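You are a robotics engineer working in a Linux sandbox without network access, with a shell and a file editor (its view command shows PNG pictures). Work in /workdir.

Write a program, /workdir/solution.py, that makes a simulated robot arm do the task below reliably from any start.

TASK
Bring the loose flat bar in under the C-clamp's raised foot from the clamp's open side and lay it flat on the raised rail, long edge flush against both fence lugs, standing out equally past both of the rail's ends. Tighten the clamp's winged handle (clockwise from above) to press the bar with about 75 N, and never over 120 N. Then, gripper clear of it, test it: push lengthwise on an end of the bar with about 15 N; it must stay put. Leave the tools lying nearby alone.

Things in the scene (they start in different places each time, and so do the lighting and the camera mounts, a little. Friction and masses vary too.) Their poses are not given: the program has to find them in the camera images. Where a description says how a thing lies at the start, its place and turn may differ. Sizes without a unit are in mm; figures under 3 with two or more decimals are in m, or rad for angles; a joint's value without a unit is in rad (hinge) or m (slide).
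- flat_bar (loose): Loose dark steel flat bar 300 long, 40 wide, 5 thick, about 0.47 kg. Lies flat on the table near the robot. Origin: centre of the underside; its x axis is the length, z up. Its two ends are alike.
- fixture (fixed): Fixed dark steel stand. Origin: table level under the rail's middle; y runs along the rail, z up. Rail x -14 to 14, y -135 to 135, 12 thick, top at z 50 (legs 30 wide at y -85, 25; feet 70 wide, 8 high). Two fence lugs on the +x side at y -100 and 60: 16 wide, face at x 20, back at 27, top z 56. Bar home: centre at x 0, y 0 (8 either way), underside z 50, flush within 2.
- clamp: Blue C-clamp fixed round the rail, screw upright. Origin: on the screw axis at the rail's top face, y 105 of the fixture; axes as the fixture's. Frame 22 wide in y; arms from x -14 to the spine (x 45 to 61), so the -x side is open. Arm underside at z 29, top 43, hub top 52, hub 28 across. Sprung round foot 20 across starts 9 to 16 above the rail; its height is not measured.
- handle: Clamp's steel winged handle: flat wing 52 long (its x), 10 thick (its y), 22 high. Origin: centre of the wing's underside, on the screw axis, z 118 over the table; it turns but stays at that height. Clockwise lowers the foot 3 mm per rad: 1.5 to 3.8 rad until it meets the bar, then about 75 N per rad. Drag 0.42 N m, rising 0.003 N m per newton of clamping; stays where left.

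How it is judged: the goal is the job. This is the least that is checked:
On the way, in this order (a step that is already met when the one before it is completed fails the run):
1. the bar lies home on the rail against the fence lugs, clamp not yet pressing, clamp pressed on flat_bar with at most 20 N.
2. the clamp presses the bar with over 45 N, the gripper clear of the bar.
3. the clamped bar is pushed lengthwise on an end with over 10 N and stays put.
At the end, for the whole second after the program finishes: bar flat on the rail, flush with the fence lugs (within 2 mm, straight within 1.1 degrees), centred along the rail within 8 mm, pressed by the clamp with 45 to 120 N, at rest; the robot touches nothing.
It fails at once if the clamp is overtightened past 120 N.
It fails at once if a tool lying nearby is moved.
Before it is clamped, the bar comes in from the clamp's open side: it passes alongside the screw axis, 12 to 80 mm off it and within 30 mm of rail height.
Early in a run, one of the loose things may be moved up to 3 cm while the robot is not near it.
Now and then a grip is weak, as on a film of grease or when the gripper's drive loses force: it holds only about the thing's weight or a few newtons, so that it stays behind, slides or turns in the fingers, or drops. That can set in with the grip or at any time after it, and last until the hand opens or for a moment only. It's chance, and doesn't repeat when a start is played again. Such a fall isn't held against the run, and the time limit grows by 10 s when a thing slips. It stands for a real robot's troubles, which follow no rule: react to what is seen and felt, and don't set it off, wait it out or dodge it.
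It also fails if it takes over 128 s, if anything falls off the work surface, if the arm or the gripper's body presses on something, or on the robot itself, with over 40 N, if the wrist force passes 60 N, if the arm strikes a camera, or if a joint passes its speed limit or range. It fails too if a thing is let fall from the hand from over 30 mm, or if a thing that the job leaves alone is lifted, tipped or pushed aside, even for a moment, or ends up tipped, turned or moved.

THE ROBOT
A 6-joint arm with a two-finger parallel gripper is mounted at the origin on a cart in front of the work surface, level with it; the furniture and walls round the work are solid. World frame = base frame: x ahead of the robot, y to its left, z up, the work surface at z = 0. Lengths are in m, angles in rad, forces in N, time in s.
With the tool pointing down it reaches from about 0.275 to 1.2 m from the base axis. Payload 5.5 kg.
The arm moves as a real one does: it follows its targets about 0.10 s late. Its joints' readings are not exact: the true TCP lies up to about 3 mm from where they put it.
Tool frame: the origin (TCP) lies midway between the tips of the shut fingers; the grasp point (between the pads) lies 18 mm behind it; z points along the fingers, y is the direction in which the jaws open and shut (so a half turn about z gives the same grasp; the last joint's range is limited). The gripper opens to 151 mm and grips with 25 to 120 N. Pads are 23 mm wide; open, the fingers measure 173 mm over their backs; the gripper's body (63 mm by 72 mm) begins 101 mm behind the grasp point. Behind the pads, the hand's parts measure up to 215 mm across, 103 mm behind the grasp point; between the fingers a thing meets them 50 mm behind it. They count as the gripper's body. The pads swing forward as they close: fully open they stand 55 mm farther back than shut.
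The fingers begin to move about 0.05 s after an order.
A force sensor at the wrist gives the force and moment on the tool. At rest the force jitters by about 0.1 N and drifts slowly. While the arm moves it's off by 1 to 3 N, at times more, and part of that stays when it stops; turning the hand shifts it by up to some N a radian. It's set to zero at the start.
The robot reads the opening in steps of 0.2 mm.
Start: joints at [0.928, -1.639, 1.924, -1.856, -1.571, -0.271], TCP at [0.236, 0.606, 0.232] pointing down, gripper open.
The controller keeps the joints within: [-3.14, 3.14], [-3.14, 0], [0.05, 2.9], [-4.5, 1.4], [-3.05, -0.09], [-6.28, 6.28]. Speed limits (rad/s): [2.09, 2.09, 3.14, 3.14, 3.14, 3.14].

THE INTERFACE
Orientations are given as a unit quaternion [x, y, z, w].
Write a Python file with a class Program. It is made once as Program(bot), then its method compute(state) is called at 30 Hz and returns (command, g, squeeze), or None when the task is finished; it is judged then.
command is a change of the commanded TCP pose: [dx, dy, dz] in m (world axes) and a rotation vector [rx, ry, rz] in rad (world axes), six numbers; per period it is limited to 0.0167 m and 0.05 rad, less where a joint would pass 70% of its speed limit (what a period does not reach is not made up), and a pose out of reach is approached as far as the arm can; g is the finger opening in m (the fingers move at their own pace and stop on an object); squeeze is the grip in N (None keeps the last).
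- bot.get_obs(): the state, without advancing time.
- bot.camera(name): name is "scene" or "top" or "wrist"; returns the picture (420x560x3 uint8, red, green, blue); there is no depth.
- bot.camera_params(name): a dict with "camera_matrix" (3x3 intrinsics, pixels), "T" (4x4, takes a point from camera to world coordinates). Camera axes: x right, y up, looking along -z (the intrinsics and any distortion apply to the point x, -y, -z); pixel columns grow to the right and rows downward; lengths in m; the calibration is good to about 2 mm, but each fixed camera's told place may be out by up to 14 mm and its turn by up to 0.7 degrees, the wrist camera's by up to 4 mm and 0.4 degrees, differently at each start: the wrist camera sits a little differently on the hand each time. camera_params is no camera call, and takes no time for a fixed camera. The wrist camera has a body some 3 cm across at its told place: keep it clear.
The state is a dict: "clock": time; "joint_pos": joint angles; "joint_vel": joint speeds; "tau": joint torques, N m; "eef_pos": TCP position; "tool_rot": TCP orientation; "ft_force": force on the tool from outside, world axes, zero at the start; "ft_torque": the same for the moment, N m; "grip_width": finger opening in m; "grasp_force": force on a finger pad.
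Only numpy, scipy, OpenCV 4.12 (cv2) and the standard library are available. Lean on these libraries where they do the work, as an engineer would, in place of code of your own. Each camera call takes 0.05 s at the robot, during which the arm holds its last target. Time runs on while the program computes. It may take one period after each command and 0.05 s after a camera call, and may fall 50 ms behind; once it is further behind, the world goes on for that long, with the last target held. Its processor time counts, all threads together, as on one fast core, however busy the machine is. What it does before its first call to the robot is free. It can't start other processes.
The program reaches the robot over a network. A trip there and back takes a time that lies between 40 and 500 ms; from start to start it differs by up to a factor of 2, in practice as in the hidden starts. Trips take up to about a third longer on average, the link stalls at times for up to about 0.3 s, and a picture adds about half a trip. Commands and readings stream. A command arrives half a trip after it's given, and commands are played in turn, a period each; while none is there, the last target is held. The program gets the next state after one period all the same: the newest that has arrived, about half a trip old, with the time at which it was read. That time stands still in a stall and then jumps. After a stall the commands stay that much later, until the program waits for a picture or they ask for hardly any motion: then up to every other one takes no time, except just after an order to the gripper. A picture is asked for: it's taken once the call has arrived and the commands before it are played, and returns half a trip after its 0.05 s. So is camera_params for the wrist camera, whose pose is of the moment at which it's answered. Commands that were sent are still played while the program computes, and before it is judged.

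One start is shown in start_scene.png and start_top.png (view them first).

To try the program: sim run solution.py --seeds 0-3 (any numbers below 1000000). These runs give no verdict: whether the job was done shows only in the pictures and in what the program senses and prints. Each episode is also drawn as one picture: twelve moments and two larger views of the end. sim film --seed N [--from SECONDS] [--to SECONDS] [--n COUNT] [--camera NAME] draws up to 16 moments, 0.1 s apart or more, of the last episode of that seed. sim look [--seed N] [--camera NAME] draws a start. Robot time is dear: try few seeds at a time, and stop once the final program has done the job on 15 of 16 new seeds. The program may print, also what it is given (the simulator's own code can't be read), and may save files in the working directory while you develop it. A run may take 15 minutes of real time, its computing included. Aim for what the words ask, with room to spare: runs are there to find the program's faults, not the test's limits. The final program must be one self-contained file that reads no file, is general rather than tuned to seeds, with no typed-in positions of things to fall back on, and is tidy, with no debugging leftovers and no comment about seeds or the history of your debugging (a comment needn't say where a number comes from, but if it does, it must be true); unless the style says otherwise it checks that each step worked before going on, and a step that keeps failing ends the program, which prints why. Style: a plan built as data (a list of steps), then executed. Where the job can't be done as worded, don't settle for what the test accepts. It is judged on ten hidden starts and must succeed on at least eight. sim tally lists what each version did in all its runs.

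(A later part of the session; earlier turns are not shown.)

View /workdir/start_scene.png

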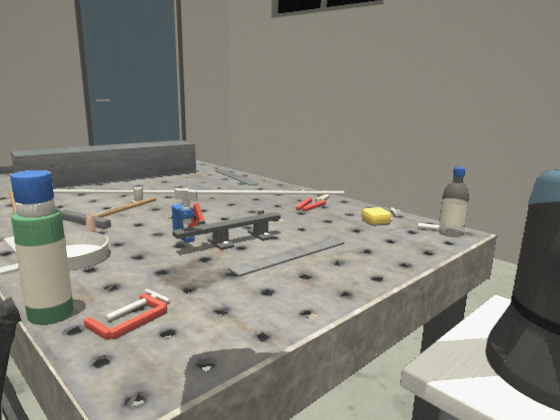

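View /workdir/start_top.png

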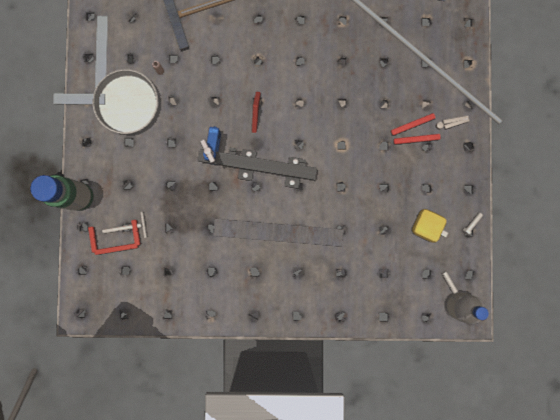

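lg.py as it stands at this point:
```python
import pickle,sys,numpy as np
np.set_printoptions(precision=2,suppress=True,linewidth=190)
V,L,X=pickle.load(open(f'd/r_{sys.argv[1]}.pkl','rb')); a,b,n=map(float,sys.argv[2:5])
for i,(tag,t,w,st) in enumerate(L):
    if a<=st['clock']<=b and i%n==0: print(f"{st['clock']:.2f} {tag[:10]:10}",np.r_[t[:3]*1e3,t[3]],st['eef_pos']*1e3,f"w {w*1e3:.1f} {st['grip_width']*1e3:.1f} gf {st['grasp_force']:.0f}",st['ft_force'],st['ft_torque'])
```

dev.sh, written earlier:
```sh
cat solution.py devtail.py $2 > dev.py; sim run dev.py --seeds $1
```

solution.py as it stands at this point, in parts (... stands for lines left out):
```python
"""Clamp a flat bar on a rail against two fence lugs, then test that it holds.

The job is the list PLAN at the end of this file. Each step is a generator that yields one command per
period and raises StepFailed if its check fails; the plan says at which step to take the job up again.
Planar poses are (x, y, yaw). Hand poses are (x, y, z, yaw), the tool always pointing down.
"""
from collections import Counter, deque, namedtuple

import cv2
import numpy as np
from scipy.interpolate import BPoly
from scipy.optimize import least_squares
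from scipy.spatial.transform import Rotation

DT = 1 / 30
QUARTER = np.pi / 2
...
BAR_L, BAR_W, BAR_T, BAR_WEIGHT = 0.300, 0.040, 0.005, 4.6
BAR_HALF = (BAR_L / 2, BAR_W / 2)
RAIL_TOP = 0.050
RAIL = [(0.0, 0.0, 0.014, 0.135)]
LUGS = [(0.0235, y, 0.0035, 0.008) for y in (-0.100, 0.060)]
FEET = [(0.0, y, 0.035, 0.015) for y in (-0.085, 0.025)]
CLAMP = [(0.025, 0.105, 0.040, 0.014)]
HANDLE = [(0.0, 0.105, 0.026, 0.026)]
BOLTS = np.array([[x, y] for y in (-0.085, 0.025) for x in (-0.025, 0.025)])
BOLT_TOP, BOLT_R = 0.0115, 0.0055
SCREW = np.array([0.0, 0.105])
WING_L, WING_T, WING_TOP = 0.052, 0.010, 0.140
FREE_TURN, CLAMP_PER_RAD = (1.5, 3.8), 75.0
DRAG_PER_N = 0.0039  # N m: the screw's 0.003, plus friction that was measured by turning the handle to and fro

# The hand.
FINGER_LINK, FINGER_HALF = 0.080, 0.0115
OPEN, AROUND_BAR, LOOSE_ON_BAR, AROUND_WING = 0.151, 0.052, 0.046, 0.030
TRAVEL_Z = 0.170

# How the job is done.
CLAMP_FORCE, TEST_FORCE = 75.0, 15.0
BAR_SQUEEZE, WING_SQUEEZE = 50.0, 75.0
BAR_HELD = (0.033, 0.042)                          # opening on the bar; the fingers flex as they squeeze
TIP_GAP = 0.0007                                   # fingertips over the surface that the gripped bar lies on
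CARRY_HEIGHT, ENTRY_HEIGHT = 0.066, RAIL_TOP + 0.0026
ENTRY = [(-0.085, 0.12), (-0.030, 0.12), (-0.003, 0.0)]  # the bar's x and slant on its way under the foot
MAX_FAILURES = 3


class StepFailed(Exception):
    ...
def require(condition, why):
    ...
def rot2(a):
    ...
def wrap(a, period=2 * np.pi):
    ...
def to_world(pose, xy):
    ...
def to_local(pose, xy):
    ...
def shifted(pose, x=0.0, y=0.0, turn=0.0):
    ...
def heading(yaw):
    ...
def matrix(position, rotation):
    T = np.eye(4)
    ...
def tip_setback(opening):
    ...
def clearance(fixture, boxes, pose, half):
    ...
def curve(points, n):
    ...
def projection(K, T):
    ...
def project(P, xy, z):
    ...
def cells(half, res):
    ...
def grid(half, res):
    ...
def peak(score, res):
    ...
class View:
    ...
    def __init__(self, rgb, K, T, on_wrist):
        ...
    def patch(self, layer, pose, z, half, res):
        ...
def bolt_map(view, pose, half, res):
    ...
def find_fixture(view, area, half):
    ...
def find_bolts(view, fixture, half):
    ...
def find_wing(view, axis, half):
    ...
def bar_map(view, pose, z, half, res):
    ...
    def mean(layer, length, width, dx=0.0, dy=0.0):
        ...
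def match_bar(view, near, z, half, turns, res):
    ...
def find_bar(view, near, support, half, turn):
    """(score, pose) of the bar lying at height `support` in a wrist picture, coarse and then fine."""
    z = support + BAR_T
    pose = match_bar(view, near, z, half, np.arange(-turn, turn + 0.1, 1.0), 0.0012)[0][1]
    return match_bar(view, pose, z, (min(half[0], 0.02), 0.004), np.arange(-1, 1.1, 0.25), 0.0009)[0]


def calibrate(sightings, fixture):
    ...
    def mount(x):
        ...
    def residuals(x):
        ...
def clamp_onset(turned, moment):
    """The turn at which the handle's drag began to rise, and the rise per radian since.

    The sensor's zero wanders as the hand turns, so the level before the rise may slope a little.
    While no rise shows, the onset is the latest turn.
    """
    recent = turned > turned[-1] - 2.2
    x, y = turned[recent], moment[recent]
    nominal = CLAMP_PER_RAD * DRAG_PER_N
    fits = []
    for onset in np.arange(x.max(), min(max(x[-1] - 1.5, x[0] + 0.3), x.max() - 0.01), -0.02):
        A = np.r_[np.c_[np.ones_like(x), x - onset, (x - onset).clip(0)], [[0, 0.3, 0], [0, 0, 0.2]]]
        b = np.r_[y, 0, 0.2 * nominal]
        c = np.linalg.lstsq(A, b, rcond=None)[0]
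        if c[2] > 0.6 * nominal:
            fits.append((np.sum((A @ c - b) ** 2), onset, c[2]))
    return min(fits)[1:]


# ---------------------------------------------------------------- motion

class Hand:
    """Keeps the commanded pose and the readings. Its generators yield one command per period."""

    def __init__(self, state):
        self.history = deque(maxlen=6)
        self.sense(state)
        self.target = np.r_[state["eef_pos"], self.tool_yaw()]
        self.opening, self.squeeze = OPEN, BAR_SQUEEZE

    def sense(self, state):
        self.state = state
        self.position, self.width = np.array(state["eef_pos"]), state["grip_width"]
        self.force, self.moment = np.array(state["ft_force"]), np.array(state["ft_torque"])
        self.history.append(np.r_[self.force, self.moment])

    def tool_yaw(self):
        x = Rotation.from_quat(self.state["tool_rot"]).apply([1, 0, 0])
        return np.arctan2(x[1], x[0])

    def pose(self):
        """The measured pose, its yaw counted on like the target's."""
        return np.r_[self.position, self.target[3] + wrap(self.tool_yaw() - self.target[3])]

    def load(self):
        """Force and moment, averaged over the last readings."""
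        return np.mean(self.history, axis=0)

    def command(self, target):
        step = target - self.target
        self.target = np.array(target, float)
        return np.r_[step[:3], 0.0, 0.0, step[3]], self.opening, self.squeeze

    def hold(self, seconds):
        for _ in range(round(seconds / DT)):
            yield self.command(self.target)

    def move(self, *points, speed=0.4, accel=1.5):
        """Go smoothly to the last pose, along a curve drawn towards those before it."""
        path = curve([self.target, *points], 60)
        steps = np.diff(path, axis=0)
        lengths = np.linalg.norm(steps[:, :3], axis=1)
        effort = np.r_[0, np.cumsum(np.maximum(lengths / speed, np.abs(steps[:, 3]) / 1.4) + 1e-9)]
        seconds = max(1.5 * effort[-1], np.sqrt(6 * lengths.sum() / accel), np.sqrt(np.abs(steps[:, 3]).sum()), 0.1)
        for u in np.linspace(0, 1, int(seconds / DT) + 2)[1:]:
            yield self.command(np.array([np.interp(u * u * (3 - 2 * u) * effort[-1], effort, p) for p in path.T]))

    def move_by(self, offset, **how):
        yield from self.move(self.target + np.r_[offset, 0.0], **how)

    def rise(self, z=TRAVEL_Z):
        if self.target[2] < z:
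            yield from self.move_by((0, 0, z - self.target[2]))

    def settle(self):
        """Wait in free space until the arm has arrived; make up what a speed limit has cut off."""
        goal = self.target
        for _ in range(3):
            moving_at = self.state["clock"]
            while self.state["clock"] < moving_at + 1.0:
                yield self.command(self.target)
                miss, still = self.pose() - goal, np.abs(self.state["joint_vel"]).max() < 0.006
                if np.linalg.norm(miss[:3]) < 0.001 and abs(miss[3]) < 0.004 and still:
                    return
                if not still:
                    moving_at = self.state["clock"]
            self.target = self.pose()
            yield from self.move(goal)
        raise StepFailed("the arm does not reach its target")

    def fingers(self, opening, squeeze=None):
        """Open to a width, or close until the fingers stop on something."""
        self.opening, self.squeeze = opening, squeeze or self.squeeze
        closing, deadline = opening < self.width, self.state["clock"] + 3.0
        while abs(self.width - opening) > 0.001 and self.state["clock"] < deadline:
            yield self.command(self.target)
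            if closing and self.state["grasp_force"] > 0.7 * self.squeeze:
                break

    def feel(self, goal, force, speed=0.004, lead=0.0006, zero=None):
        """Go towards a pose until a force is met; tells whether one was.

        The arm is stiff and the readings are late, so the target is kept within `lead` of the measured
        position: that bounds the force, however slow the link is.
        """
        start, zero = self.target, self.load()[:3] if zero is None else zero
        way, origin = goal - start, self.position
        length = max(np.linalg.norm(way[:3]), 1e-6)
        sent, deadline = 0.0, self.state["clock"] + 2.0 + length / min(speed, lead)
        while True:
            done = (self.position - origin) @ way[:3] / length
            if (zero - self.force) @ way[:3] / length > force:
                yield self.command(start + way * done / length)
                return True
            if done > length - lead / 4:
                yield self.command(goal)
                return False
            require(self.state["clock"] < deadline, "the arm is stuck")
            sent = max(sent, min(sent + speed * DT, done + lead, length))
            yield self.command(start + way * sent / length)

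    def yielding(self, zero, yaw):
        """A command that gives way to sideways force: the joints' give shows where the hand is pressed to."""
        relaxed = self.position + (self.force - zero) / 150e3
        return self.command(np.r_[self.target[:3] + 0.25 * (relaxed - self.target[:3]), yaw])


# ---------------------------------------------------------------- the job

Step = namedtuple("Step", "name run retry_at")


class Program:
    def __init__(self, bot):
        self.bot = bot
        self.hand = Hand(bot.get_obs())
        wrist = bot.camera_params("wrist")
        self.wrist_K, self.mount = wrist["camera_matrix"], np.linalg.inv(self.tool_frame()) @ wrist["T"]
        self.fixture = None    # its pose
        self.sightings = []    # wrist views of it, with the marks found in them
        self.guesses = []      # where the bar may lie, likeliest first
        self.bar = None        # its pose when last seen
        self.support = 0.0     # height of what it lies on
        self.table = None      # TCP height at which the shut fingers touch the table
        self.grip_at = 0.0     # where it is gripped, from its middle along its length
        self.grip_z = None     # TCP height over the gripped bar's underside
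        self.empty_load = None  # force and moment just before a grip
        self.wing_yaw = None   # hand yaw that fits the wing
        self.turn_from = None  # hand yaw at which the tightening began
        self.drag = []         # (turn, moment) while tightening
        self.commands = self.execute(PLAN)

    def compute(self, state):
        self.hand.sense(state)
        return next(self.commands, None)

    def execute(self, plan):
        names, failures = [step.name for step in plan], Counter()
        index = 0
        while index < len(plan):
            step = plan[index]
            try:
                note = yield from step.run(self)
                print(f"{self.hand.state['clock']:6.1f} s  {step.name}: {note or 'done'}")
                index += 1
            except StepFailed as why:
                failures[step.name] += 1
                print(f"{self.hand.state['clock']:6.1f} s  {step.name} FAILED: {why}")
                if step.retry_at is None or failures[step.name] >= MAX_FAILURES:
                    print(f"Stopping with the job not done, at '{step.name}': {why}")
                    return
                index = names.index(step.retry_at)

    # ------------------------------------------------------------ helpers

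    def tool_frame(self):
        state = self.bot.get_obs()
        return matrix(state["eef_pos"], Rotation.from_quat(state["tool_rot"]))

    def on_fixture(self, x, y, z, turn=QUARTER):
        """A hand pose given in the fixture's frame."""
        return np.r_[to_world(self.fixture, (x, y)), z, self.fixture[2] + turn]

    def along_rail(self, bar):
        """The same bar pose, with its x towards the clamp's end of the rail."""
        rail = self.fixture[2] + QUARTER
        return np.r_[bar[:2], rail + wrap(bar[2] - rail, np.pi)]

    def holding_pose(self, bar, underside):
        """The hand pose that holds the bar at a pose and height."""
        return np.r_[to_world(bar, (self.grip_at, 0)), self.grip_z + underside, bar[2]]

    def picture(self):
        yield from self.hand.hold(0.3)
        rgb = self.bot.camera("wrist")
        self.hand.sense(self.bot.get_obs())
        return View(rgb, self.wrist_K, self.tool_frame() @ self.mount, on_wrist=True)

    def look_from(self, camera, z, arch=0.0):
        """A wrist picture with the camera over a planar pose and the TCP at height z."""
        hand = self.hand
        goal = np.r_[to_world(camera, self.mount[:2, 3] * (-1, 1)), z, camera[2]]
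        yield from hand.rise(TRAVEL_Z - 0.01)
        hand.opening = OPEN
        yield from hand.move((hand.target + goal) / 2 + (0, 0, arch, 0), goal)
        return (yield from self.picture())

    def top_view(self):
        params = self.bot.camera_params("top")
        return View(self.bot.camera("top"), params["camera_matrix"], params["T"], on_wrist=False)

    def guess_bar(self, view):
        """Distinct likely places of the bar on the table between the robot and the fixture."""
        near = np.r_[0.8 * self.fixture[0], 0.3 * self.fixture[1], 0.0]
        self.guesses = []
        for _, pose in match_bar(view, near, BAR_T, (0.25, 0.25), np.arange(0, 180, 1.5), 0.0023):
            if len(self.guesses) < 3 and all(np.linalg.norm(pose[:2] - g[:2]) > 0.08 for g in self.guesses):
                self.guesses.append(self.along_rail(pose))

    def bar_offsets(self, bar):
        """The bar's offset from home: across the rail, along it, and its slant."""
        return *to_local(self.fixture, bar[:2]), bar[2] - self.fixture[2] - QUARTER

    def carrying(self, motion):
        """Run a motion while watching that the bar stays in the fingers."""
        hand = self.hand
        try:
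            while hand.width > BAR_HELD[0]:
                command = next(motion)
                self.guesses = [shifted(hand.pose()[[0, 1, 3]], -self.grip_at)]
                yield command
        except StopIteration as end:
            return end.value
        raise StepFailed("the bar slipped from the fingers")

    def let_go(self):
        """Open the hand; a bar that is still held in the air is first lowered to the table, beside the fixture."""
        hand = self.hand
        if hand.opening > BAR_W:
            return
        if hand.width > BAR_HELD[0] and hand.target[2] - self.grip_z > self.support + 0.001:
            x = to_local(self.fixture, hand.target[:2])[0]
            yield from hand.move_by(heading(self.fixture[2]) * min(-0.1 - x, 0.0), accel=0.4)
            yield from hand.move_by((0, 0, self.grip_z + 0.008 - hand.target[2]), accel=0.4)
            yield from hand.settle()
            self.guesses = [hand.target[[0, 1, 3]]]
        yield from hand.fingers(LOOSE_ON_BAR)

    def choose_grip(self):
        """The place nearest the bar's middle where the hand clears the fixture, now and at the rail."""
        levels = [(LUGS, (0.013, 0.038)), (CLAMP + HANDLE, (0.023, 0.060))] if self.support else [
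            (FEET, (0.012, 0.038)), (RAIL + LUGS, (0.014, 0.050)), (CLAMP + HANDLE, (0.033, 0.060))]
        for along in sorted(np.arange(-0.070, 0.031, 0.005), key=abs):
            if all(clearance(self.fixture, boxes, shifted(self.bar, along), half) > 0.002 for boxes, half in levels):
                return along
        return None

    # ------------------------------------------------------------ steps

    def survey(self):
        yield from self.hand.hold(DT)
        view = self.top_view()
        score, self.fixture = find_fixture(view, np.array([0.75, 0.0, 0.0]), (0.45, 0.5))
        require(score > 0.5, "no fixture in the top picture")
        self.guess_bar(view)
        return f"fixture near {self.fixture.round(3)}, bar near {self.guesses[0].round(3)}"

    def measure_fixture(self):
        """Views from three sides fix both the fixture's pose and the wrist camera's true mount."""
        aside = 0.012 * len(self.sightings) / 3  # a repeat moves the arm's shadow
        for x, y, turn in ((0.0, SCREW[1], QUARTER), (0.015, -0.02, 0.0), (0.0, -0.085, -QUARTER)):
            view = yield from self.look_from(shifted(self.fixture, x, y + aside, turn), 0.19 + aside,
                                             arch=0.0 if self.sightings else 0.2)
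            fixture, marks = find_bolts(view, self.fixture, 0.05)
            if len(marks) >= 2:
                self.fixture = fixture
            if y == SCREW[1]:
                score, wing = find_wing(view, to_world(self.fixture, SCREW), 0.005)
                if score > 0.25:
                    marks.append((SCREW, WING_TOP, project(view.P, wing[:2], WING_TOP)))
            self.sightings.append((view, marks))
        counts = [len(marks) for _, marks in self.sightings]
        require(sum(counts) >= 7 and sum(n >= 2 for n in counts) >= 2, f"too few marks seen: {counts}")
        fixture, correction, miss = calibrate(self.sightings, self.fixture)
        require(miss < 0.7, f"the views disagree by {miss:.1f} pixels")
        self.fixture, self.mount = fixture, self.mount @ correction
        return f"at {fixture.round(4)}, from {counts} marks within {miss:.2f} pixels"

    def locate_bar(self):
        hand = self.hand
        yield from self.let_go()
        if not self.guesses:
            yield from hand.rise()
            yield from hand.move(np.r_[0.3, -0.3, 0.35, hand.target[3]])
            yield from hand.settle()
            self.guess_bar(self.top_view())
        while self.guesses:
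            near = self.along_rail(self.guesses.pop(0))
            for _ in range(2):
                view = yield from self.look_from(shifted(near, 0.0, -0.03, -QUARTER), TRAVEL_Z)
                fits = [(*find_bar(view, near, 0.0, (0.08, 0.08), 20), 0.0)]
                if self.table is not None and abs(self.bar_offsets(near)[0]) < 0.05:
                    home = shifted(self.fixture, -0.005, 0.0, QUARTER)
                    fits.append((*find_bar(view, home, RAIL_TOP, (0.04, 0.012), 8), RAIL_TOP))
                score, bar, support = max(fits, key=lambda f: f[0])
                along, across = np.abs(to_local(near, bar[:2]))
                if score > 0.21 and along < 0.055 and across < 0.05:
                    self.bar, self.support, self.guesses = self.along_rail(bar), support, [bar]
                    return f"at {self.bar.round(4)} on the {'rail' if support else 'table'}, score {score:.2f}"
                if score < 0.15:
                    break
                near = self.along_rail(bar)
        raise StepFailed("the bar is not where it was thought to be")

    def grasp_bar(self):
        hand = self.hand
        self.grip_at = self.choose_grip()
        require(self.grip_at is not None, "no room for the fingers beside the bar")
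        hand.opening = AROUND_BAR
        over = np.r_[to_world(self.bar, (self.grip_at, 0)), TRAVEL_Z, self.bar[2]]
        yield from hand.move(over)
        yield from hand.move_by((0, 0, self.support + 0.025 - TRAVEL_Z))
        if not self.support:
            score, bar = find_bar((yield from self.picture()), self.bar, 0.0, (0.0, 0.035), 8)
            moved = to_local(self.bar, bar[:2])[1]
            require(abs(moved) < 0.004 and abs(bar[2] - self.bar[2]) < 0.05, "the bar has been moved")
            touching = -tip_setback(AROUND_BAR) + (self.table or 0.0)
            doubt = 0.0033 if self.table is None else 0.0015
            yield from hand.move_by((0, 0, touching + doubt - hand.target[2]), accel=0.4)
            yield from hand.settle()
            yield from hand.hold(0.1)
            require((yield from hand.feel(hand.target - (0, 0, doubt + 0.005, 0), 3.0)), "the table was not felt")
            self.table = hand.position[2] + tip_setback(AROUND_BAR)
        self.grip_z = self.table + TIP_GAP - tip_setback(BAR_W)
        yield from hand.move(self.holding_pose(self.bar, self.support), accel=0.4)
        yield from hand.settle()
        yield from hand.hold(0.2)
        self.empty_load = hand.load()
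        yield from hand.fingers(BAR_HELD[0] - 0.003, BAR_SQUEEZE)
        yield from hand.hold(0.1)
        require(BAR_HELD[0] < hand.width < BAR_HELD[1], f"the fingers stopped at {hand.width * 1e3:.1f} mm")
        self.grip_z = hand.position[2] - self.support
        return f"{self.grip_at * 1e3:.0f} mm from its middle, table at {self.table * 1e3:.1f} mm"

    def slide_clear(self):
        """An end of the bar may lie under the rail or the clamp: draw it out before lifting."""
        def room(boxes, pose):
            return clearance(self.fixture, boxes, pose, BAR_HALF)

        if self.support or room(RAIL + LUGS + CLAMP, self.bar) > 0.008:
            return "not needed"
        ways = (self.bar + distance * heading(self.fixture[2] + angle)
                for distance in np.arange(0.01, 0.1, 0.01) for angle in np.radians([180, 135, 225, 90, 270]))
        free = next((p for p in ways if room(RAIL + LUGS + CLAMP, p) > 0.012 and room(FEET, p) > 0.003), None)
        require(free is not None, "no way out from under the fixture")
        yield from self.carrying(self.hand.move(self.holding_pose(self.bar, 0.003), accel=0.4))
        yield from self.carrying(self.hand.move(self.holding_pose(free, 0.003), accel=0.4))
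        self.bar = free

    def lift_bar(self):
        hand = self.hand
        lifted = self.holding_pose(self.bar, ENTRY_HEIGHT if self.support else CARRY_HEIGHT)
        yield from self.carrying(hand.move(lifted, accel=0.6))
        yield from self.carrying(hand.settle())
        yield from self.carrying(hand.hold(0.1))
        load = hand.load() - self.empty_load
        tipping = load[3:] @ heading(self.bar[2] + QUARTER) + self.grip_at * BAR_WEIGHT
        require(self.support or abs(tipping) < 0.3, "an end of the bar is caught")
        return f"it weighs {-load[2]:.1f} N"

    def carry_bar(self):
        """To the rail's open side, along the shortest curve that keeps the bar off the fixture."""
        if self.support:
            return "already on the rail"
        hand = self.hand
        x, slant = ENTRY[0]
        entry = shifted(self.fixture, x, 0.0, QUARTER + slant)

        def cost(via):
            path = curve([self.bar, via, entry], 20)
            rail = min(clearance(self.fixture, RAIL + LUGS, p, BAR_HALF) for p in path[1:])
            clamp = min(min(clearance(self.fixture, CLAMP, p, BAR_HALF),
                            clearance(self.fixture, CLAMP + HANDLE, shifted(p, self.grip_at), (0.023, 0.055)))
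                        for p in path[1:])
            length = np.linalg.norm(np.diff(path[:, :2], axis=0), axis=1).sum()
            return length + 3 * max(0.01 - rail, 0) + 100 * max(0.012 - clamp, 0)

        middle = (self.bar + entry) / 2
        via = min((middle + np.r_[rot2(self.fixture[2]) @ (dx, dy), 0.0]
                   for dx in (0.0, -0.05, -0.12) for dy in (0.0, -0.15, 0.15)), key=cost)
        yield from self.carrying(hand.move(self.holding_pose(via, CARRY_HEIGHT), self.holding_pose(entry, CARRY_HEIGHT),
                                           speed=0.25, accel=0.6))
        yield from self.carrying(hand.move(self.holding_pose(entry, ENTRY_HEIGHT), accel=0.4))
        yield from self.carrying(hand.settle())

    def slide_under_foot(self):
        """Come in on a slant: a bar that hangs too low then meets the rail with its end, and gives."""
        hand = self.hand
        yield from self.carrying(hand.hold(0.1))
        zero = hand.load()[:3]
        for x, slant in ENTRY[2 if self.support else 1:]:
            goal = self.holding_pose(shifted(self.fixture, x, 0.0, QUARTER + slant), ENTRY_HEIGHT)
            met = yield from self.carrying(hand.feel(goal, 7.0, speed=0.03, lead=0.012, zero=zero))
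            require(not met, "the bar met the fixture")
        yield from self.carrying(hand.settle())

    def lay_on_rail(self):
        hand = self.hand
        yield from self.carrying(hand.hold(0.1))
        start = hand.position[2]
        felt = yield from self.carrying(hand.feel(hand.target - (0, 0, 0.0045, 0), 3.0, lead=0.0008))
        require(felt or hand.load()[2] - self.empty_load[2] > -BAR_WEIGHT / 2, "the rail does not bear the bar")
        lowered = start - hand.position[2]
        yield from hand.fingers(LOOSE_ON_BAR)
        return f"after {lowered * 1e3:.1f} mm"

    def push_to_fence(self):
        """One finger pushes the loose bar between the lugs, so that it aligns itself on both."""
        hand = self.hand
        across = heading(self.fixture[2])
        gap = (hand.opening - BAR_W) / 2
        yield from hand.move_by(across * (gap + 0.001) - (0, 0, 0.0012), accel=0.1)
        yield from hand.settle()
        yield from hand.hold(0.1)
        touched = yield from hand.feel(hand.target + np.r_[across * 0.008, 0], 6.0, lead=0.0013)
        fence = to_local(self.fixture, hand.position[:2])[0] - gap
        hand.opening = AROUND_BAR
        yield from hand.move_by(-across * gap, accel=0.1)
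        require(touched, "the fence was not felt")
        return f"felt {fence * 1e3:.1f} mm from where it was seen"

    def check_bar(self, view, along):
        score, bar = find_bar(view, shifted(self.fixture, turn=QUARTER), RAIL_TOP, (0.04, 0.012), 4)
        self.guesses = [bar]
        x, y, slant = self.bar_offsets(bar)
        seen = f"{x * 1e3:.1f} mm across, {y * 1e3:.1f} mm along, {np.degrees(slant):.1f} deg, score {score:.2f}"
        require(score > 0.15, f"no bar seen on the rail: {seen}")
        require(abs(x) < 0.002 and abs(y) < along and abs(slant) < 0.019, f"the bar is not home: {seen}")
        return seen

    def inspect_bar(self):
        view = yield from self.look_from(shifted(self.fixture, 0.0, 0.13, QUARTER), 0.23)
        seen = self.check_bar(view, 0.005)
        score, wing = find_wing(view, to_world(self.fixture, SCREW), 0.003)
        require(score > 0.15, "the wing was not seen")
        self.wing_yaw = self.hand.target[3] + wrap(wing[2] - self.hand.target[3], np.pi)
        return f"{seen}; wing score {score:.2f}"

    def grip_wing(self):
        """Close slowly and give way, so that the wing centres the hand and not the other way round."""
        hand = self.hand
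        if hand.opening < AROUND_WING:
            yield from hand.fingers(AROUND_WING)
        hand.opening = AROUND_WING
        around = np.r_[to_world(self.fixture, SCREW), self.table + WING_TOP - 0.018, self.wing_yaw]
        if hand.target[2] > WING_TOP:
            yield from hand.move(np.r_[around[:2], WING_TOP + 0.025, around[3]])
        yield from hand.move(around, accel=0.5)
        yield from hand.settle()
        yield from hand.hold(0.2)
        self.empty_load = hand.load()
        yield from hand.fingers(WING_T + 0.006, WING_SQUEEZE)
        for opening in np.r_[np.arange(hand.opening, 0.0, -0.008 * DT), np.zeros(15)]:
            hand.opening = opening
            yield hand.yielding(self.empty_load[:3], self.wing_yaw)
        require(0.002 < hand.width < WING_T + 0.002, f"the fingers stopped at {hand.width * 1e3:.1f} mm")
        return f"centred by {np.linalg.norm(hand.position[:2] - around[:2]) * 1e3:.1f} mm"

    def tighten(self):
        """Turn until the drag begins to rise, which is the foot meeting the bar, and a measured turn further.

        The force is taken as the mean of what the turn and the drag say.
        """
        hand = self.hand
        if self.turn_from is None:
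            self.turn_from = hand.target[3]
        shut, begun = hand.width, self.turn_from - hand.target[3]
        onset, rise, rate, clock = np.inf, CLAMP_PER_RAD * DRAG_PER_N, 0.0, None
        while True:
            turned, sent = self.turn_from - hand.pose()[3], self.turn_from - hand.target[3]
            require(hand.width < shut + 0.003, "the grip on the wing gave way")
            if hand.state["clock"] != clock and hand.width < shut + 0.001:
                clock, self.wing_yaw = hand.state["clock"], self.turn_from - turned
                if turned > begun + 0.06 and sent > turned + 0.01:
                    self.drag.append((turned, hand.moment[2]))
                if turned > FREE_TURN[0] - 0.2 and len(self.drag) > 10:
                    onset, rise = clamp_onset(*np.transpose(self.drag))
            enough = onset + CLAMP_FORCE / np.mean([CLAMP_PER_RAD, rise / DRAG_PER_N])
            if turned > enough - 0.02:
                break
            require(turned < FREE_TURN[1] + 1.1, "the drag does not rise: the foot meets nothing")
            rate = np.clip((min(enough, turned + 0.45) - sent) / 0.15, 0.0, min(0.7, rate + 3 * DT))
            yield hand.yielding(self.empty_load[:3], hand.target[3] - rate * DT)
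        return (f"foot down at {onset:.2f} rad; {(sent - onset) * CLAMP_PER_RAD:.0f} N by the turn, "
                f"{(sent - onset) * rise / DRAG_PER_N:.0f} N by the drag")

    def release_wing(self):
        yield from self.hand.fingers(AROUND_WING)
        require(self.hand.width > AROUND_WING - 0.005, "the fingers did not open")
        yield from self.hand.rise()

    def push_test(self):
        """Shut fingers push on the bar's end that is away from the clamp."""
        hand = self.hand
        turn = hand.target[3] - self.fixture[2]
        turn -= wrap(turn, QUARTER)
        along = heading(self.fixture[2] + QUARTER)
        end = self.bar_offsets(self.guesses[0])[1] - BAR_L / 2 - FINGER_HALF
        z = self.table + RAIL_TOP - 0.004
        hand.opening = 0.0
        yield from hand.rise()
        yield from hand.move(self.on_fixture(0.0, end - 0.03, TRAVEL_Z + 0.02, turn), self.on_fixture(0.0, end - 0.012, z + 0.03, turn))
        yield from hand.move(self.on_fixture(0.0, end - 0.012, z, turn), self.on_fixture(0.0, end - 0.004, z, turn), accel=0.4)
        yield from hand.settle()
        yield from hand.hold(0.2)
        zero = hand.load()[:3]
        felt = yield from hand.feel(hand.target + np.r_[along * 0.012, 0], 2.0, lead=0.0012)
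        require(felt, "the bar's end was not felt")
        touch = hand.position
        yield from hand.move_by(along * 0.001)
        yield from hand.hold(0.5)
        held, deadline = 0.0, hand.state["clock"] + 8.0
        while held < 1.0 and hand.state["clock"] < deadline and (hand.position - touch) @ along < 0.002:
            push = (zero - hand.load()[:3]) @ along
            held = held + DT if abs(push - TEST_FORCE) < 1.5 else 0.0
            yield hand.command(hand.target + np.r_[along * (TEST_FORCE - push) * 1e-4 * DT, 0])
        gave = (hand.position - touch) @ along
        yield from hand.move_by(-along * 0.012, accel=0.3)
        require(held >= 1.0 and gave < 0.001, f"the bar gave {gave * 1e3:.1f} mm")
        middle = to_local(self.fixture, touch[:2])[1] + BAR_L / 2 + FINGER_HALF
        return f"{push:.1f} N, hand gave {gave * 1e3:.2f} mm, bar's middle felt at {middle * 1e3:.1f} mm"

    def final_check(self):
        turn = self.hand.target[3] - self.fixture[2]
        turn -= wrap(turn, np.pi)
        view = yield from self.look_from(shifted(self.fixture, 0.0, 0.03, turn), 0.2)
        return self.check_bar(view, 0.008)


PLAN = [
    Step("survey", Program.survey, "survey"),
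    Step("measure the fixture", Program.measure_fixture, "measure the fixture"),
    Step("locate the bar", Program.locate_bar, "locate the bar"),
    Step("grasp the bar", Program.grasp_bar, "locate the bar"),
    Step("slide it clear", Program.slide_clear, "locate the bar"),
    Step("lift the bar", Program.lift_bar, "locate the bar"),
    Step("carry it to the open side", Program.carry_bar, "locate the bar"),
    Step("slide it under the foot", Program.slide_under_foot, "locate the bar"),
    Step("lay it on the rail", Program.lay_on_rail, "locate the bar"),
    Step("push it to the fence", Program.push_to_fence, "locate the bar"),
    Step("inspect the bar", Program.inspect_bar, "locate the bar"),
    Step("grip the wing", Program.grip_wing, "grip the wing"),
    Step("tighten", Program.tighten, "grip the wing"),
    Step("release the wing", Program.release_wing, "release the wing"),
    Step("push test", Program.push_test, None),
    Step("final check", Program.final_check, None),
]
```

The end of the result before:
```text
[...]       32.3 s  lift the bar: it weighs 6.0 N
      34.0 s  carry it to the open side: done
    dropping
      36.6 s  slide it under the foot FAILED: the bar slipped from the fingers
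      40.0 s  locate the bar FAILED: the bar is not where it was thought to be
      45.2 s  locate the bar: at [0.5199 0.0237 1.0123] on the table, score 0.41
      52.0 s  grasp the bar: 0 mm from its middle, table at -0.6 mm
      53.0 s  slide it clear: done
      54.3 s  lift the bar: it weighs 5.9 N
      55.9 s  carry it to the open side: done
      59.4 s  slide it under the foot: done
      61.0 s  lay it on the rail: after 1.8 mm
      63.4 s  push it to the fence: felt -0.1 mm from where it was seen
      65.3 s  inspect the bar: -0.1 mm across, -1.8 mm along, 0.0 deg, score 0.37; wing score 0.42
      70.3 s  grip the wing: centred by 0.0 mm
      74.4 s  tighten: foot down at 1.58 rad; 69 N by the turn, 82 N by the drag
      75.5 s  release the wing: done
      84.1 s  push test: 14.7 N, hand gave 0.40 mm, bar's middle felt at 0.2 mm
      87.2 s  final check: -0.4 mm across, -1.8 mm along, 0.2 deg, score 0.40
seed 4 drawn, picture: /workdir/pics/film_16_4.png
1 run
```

```bash
cd /workdir; python3 - <<'E'
import pickle,cv2,numpy as np
a=pickle.load(open('d/r_7.pkl','rb'))[0]; b=pickle.load(open('d/r_8.pkl','rb'))[0]
ims=[a[5],a[6]]+b[8:]
ims=[i[1][...,::-1] for i in ims][:9]
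while len(ims)%3: ims.append(ims[0]*0)
cv2.imwrite('m.png',np.vstack([np.hstack(ims[i:i+3]) for i in range(0,len(ims),3)]))
E
python3 lg.py 8 19.6 21.5 2 | cut -c1-150
```

View /workdir/m.png

```text
19.60 grasp the  [464.06  71.04  -2.56   1.51] [464.07  71.05  -2.56] w 30.0 52.0 gf 0 [ 0.25 -0.29  0.06] [-0.02  0.02 -0.01]
19.68 grasp the  [464.06  71.04  -2.56   1.51] [464.06  71.04  -2.56] w 30.0 52.0 gf 0 [ 0.39 -0.27 -0.02] [ 0.   -0.01  0.  ]
19.74 grasp the  [464.06  71.04  -2.56   1.51] [464.07  71.04  -2.56] w 30.0 52.0 gf 0 [ 0.42 -0.23  0.02] [-0.01  0.01  0.  ]
19.81 grasp the  [464.06  71.04  -2.56   1.51] [464.07  71.04  -2.56] w 30.0 52.0 gf 0 [ 0.38 -0.21 -0.12] [ 0.01 -0.    0.01]
19.87 grasp the  [464.06  71.04  -2.56   1.51] [464.07  71.03  -2.55] w 30.0 50.4 gf 0 [ 0.43 -0.29 -0.07] [-0.02 -0.01  0.02]
19.94 grasp the  [464.06  71.04  -2.56   1.51] [464.05  71.03  -2.56] w 30.0 39.2 gf 13 [-6.33  0.1  13.51] [ 0.11  1.6  -0.15]
20.01 grasp the  [464.06  71.04  -2.56   1.51] [464.81  70.87  -2.  ] w 30.0 36.7 gf 51 [ 0.02 -0.21  8.89] [ 0.07  0.26 -0.03]
20.07 lift the b [464.06  71.04  -2.25   1.51] [464.81  70.88  -2.  ] w 30.0 36.7 gf 51 [-0.25 -0.1   9.18] [ 0.1   0.29 -0.02]
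20.14 lift the b [464.06  71.04   0.08   1.51] [464.79  70.88  -2.02] w 30.0 36.7 gf 51 [ 0.92 -0.22  5.38] [-0.05 -0.12 -0.11]
20.21 lift the b [464.06  71.04   4.36   1.51] [464.69  70.9   -2.11] w 30.0 38.2 gf 27 [ 1.83 -0.28 -1.29] [-0.06 -0.38 -0.05]
20.26 lift the b [464.06  71.04  10.17   1.51] [464.39  70.96  -2.32] w 30.0 39.2 gf 14 [ 1.4  -0.3   0.21] [-0.08 -0.32 -0.04]
20.33 lift the b [464.06  71.04  17.1    1.51] [464.35  70.98  -2.37] w 30.0 39.2 gf 12 [ 1.49 -0.39  1.05] [-0.07 -0.43 -0.04]
20.41 lift the b [464.06  71.04  24.75   1.51] [464.08  71.03  -2.04] w 30.0 39.2 gf 12 [ 1.54 -0.25 -1.61] [-0.03 -0.28 -0.01]
20.48 lift the b [464.06  71.04  32.71   1.51] [463.91  71.07  -0.2 ] w 30.0 39.2 gf 10 [ 0.79 -0.09 -1.43] [-0.04 -0.32 -0.  ]
20.52 lift the b [464.06  71.04  40.57   1.51] [463.89  71.07   2.45] w 30.0 37.8 gf 0 [ 0.39 -0.56 -0.23] [-0.03  0.03  0.  ]
20.61 locate the [464.06  71.04  40.57   1.51] [463.86  71.07   8.88] w 46.0 30.1 gf 0 [ 0.18 -0.48 -0.23] [-0.02  0.02  0.01]
20.68 locate the [464.06  71.04  40.57   1.51] [463.93  71.06  15.47] w 46.0 30.1 gf 0 [-0.27 -0.82  0.09] [-0.02  0.01 -0.01]
20.73 locate the [464.06  71.04  40.57   1.51] [463.98  71.06  21.92] w 46.0 30.1 gf 0 [-0.18 -0.6   0.01] [-0.    0.01  0.  ]
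20.81 locate the [464.06  71.04  40.57   1.51] [464.06  71.03  30.71] w 46.0 30.1 gf 0 [-0.34 -1.34  0.25] [-0.02  0.   -0.  ]
20.87 locate the [464.06  71.04  40.57   1.51] [464.33  71.    36.87] w 46.0 31.4 gf 0 [ 0.14 -0.68  1.96] [-0.01 -0.01 -0.  ]
20.94 locate the [464.06  71.04  40.57   1.51] [464.55  70.96  40.12] w 46.0 43.1 gf 0 [-0.17 -0.41  0.43] [-0.01 -0.01 -0.01]
21.01 locate the [464.06  71.04  43.61   1.51] [464.33  70.99  40.61] w 46.0 46.0 gf 0 [ 0.04 -0.16 -0.07] [-0.01  0.01 -0.  ]
21.07 locate the [464.06  71.04  51.92   1.51] [464.22  71.    40.64] w 46.0 46.0 gf 0 [ 0.15 -0.15 -0.09] [-0.01  0.01  0.01]
21.14 locate the [464.06  71.04  64.24   1.51] [464.1   71.03  40.6 ] w 46.0 46.0 gf 0 [ 0.04 -0.17  0.08] [-0.01  0.02 -0.01]
21.20 locate the [464.06  71.04  79.36   1.51] [464.09  71.04  40.59] w 46.0 46.0 gf 0 [ 0.03 -0.17 -0.12] [-0.02  0.02  0.  ]
21.27 locate the [464.06  71.04  96.02   1.51] [463.96  71.06  40.84] w 46.0 46.0 gf 0 [-0.03  0.19 -0.97] [-0.04  0.   -0.02]
21.33 locate the [464.06  71.04 112.99   1.51] [463.73  71.1   42.93] w 46.0 46.0 gf 0 [-0.13 -0.05 -2.38] [-0.01 -0.    0.01]
21.41 locate the [464.06  71.04 129.04   1.51] [463.54  71.14  50.43] w 46.0 46.0 gf 0 [ 0.71 -0.37 -2.14] [-0.01 -0.01  0.  ]
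21.48 locate the [464.06  71.04 142.91   1.51] [463.63  71.11  61.53] w 46.0 46.0 gf 0 [ 0.33 -0.19 -0.79] [-0.02 -0.02  0.  ]
```

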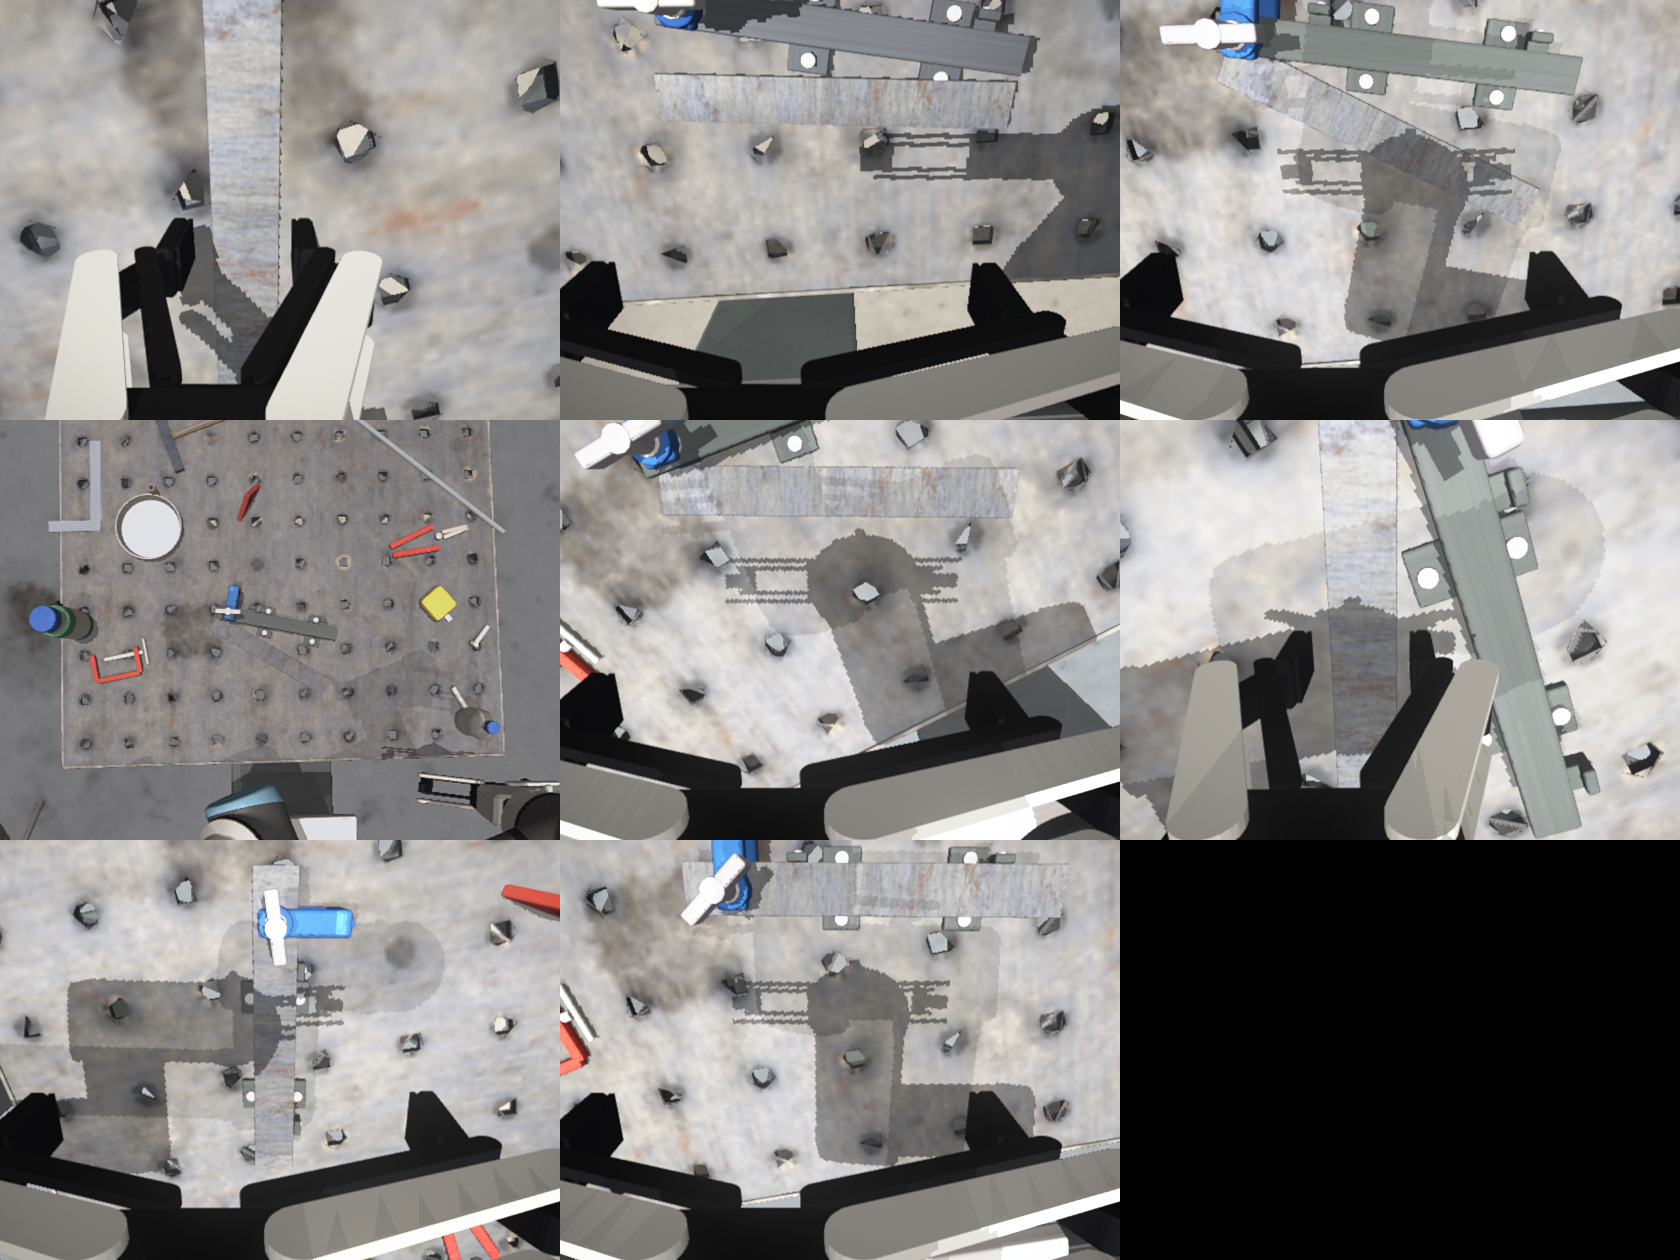

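```bash
cd /workdir; python3 - <<'E'
s=open('solution.py').read()
def rep(a,b,n=1):
    global s
    assert s.count(a)==n,(a,s.count(a)); s=s.replace(a,b)
def between(a,b,new):
    global s
    i=s.index(a); j=s.index(b,i); s=s[:i]+new+s[j:]
between("    def carrying(self","    # ------------------------------------------------------------ steps",'''    def carrying(self, motion, firm=True):
        """Run a motion while watching that the bar stays in the fingers and, if asked, that the grip is firm."""
        hand = self.hand
        try:
            while True:
                require(hand.width > BAR_HELD[0], "the bar slipped from the fingers")
                require(not firm or hand.state["grasp_force"] > 0.4 * BAR_SQUEEZE, "the grip went weak")
                self.guesses = [shifted(hand.pose()[[0, 1, 3]], -self.grip_at)]
                yield next(motion)
        except StopIteration as end:
            return end.value

    def let_go(self):
        """Open the hand; a bar that is still held in the air is first lowered to the table, beside the fixture."""
        hand = self.hand
        if hand.opening > BAR_W:
            return
        x = to_local(self.fixture, hand.target[:2])[0]
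        height = hand.position[2] - self.grip_z
        borne = height < 0.005 or (height < RAIL_TOP + 0.005 and abs(x) < 0.012)
        if not borne:
            with suppress(StepFailed):
                if -0.1 < x:
                    yield from self.carrying(hand.move_by(heading(self.fixture[2]) * (-0.1 - x), accel=0.4), firm=False)
                yield from self.carrying(hand.move_by((0, 0, self.grip_z + 0.008 - hand.target[2]), accel=0.4), firm=False)
                yield from self.carrying(hand.settle(), firm=False)
        yield from hand.fingers(LOOSE_ON_BAR)

    def place_on_bar(self, bar, levels, margin=0.002):
        """The place nearest the bar's middle where the hand, one rectangle per level of the fixture, clears it."""
        for along in sorted(np.arange(-0.025, 0.026, 0.005), key=abs):
            if all(clearance(self.fixture, boxes, shifted(bar, along), half) > margin for boxes, half in levels):
                return along
        return None

    def way_out(self, is_free):
        """The shortest shift of the bar away from the fixture that gets it free."""
        def room(pose):
            return clearance(self.fixture, FEET, pose, BAR_HALF)

        for distance in np.arange(0.01, 0.12, 0.01):
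            for angle in np.radians([180, 135, 225, 90, 270]):
                shift = distance * heading(self.fixture[2] + angle)
                if is_free(self.bar + shift) and min(room(self.bar + shift / 2), room(self.bar + shift)) > min(room(self.bar), 0.003):
                    return shift
        raise StepFailed("no way to get the bar away from the fixture")

''')
rep("from collections import Counter, deque, namedtuple\n","from collections import Counter, deque, namedtuple\nfrom contextlib import suppress\n")
rep("TRAVEL_Z = 0.170\n","""TRAVEL_Z = 0.170
# Its half size along and across the bar, at the height of each part of the fixture.
GRIP_ON_TABLE = [(FEET, (0.012, 0.038)), (RAIL + LUGS, (0.014, 0.050)), (CLAMP + HANDLE, (0.033, 0.060))]
GRIP_ON_RAIL = [(LUGS, (0.013, 0.038)), (CLAMP + HANDLE, (0.023, 0.060))]
SHUT_ON_TABLE = [(RAIL + LUGS, (0.024, 0.014)), (CLAMP + HANDLE, (0.036, 0.032))]
""")
rep("    def grasp_bar(self):",'''    def make_room(self):
        """If the fingers do not fit between the bar and the fixture, press on the bar and drag it away."""
        hand = self.hand
        if self.support or self.place_on_bar(self.bar, GRIP_ON_TABLE) is not None:
            return "not needed"
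        shift = self.way_out(lambda bar: self.place_on_bar(bar, GRIP_ON_TABLE, 0.025) is not None)
        length = np.linalg.norm(shift)
        spot = shifted(self.bar, 0.0, 0.008 * np.sign(shift @ heading(self.bar[2] + QUARTER)))
        along = self.place_on_bar(spot, SHUT_ON_TABLE)
        require(along is not None, "no room to press on the bar")
        table = self.table or 0.0
        start = np.r_[to_world(spot, (along, 0)), table + 0.032, self.bar[2] - QUARTER]
        hand.opening = 0.0
        yield from hand.move(np.r_[start[:2], TRAVEL_Z, start[3]])
        yield from hand.move(start)
        yield from hand.settle()
        yield from hand.hold(0.2)
        zero = hand.load()[:3]
        on_foot = clearance(self.fixture, FEET, self.bar, BAR_HALF) < 0.002
        yield from hand.feel(np.r_[start[:2], table + (0.017 if on_foot else 0.009), start[3]], 3.0, speed=0.02, lead=0.003)
        dragged, deadline = 0.0, hand.state["clock"] + 15.0
        while dragged < length and hand.state["clock"] < deadline:
            dragged += 0.02 * DT * (hand.force[2] - zero[2] > 4.0)
            z = max(hand.position[2] - 0.0007, hand.target[2] - 0.004 * DT, table + 0.0015)
            yield hand.command(np.r_[start[:2] + shift[:2] * dragged / length, z, start[3]])
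        yield from hand.move_by((0, 0, 0.02), accel=0.5)
        hand.opening = AROUND_BAR
        self.guesses = [self.bar + shift * dragged / length]
        seen = yield from self.locate_bar()
        require(self.place_on_bar(self.bar, GRIP_ON_TABLE) is not None, "the bar did not come far enough")
        return f"dragged {dragged * 1e3:.0f} mm, now {seen}"

    def grasp_bar(self):''')
rep("self.grip_at = self.choose_grip()\n        require(self.grip_at is not None, \"no room for the fingers beside the bar\")",
"along = self.place_on_bar(self.bar, GRIP_ON_RAIL if self.support else GRIP_ON_TABLE)\n        require(along is not None, \"no room for the fingers beside the bar\")\n        self.grip_at = along")
between("        def room(boxes, pose):\n","    def lift_bar",'''        def room(bar):
            return clearance(self.fixture, RAIL + LUGS + CLAMP, bar, BAR_HALF)

        if self.support or room(self.bar) > 0.008:
            return "not needed"
        free = self.bar + self.way_out(lambda bar: room(bar) > 0.012)
        yield from self.carrying(self.hand.move(self.holding_pose(self.bar, 0.003), accel=0.4))
        yield from self.carrying(self.hand.move(self.holding_pose(free, 0.003), accel=0.4))
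        self.bar = free

''')
rep("""    Step("grasp the bar",""","""    Step("make room for the fingers", Program.make_room, "locate the bar"),
    Step("grasp the bar",""")
rep("(0.08, 0.08), 20)","(0.08, 0.08), 36)")
rep("np.arange(-turn, turn + 0.1, 1.0), 0.0012)","np.arange(-turn, turn + 0.1, 1.5), 0.0012)")
rep("(0.04, 0.012), 8)","(0.04, 0.012), 9)")
rep("(0.04, 0.012), 4)","(0.04, 0.012), 4.5)")
rep("(0.0, 0.035), 8)","(0.0, 0.035), 9)")
rep("speed=0.03, lead=0.012, zero=zero))","speed=0.03, lead=0.012, zero=zero), firm=False)")
rep("""            require(not met, "the bar met the fixture")
        yield from self.carrying(hand.settle())
""","""            require(not met, "the bar met the fixture")
        yield from self.carrying(hand.settle(), firm=False)
""")
rep("""        yield from self.carrying(hand.hold(0.1))
        start = hand.position[2]
        felt = yield from self.carrying(hand.feel(hand.target - (0, 0, 0.0045, 0), 3.0, lead=0.0008))
""","""        yield from hand.hold(0.1)
        start = hand.position[2]
        felt = yield from self.carrying(hand.feel(hand.target - (0, 0, 0.0045, 0), 3.0, lead=0.0008), firm=False)
""")
rep("np.linalg.norm(miss[:3]) < 0.001 ","np.linalg.norm(miss[:3]) < 0.0012 ")
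rep("""        turn = self.hand.target[3] - self.fixture[2]
        turn -= wrap(turn, np.pi)
        view = yield from self.look_from(shifted(self.fixture, 0.0, 0.03, turn), 0.2)
""","""        turn = 0.0 if self.hand.target[3] - self.fixture[2] > -QUARTER else -np.pi
        view = yield from self.look_from(shifted(self.fixture, 0.02 * np.cos(turn), 0.03, turn), 0.2)
""")
open('solution.py','w').write(s)
E
cat > t6.py <<'E'
from solution import *
import pickle,glob
for k in range(1,9):
    V,L,X=pickle.load(open(f'd/r_{k}.pkl','rb'))
    for _,im,c,w in V:
        T=c['T']
        if w and T[2,3]<0.26:
            yaw=np.arctan2(T[1,1],T[0,1]); p=np.r_[T[:2,3],yaw]; bar=shifted(p,-.0952,.0191)
            v=View(im,c['camera_matrix'],T,True); m=bar_map(v,bar,.005,(0,.035),.001)[:,0]; i=m.argmax()
            print(k,i-35,round(m[i],2),'other',np.r_[m[:i-6],m[i+7:]].max().round(2))
E
python3 t6.py
sed 's/XX/-0.052/' exp2.py > e.py; bash dev.sh 2 e.py
```

```text
1 -3 0.25 other 0.03
2 1 0.26 other 0.03
3 -2 0.29 other 0.06
3 -1 0.29 other 0.04
4 -1 0.24 other 0.03
5 0 0.3 other 0.06
6 0 0.29 other 0.03
7 -1 0.29 other 0.07
8 -1 0.25 other 0.03
8 -1 0.26 other 0.03
8 0 0.26 other 0.03
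seed 2: ran (110.12 s, 1.18 s of it while the program computed)
  peaks (forces smoothed over 0.04 s; joint_speed as a share of its limit): {'wrist_N': 25.84, 'joint_speed': 0.54}
  printed:
    d/r_9.pkl
       0.2 s  survey: fixture near [ 0.535 -0.124 -0.209], bar near [0.553 0.122 1.257]
       9.9 s  measure the fixture: at [ 0.5196 -0.1292 -0.2074], from [5, 4, 4] marks within 0.18 pixels
      12.4 s  locate the bar: at [0.5546 0.1238 1.2523] on the table, score 0.44
      12.4 s  make room for the fingers: not needed
      21.5 s  grasp the bar: 0 mm from its middle, table at -0.4 mm
      22.3 s  slide it clear: done
      23.8 s  lift the bar: it weighs 5.2 N
      26.5 s  carry it to the open side: done
    dropping
      28.6 s  slide it under the foot FAILED: the bar slipped from the fingers
      32.3 s  locate the bar: at [ 0.4647 -0.12    1.4791] on the table, score 0.45
      49.3 s  make room for the fingers: dragged 40 mm, now at [ 0.4317 -0.1117  1.4136] on the table, score 0.46
      57.0 s  grasp the bar: 0 mm from its middle, table at -0.8 mm
      57.0 s  slide it clear: not needed
      58.5 s  lift the bar: it weighs 5.3 N
      59.7 s  carry it to the open side: done
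      62.1 s  slide it under the foot FAILED: the bar slipped from the fingers
      65.8 s  locate the bar: at [ 0.4437 -0.1202  1.3395] on the table, score 0.40
      65.8 s  make room for the fingers: not needed
      73.1 s  grasp the bar: 0 mm from its middle, table at -0.7 mm
      73.1 s  slide it clear: not needed
      74.5 s  lift the bar: it weighs 5.7 N
      75.9 s  carry it to the open side: done
      79.7 s  slide it under the foot: done
      81.7 s  lay it on the rail: after 1.9 mm
      84.3 s  push it to the fence: felt 0.1 mm from where it was seen
      86.4 s  inspect the bar: -0.3 mm across, -0.1 mm along, 0.0 deg, score 0.39; wing score 0.52
      91.5 s  grip the wing: centred by 0.1 mm
      95.6 s  tighten: foot down at 1.57 rad; 69 N by the turn, 83 N by the drag
      96.6 s  release the wing: done
     105.4 s  push test: 14.7 N, hand gave 0.42 mm, bar's middle felt at 0.7 mm
     108.6 s  final check: 0.1 mm across, 0.8 mm along, -0.2 deg, score 0.44
seed 2 drawn, picture: /workdir/pics/film_17_2.png
1 run
```

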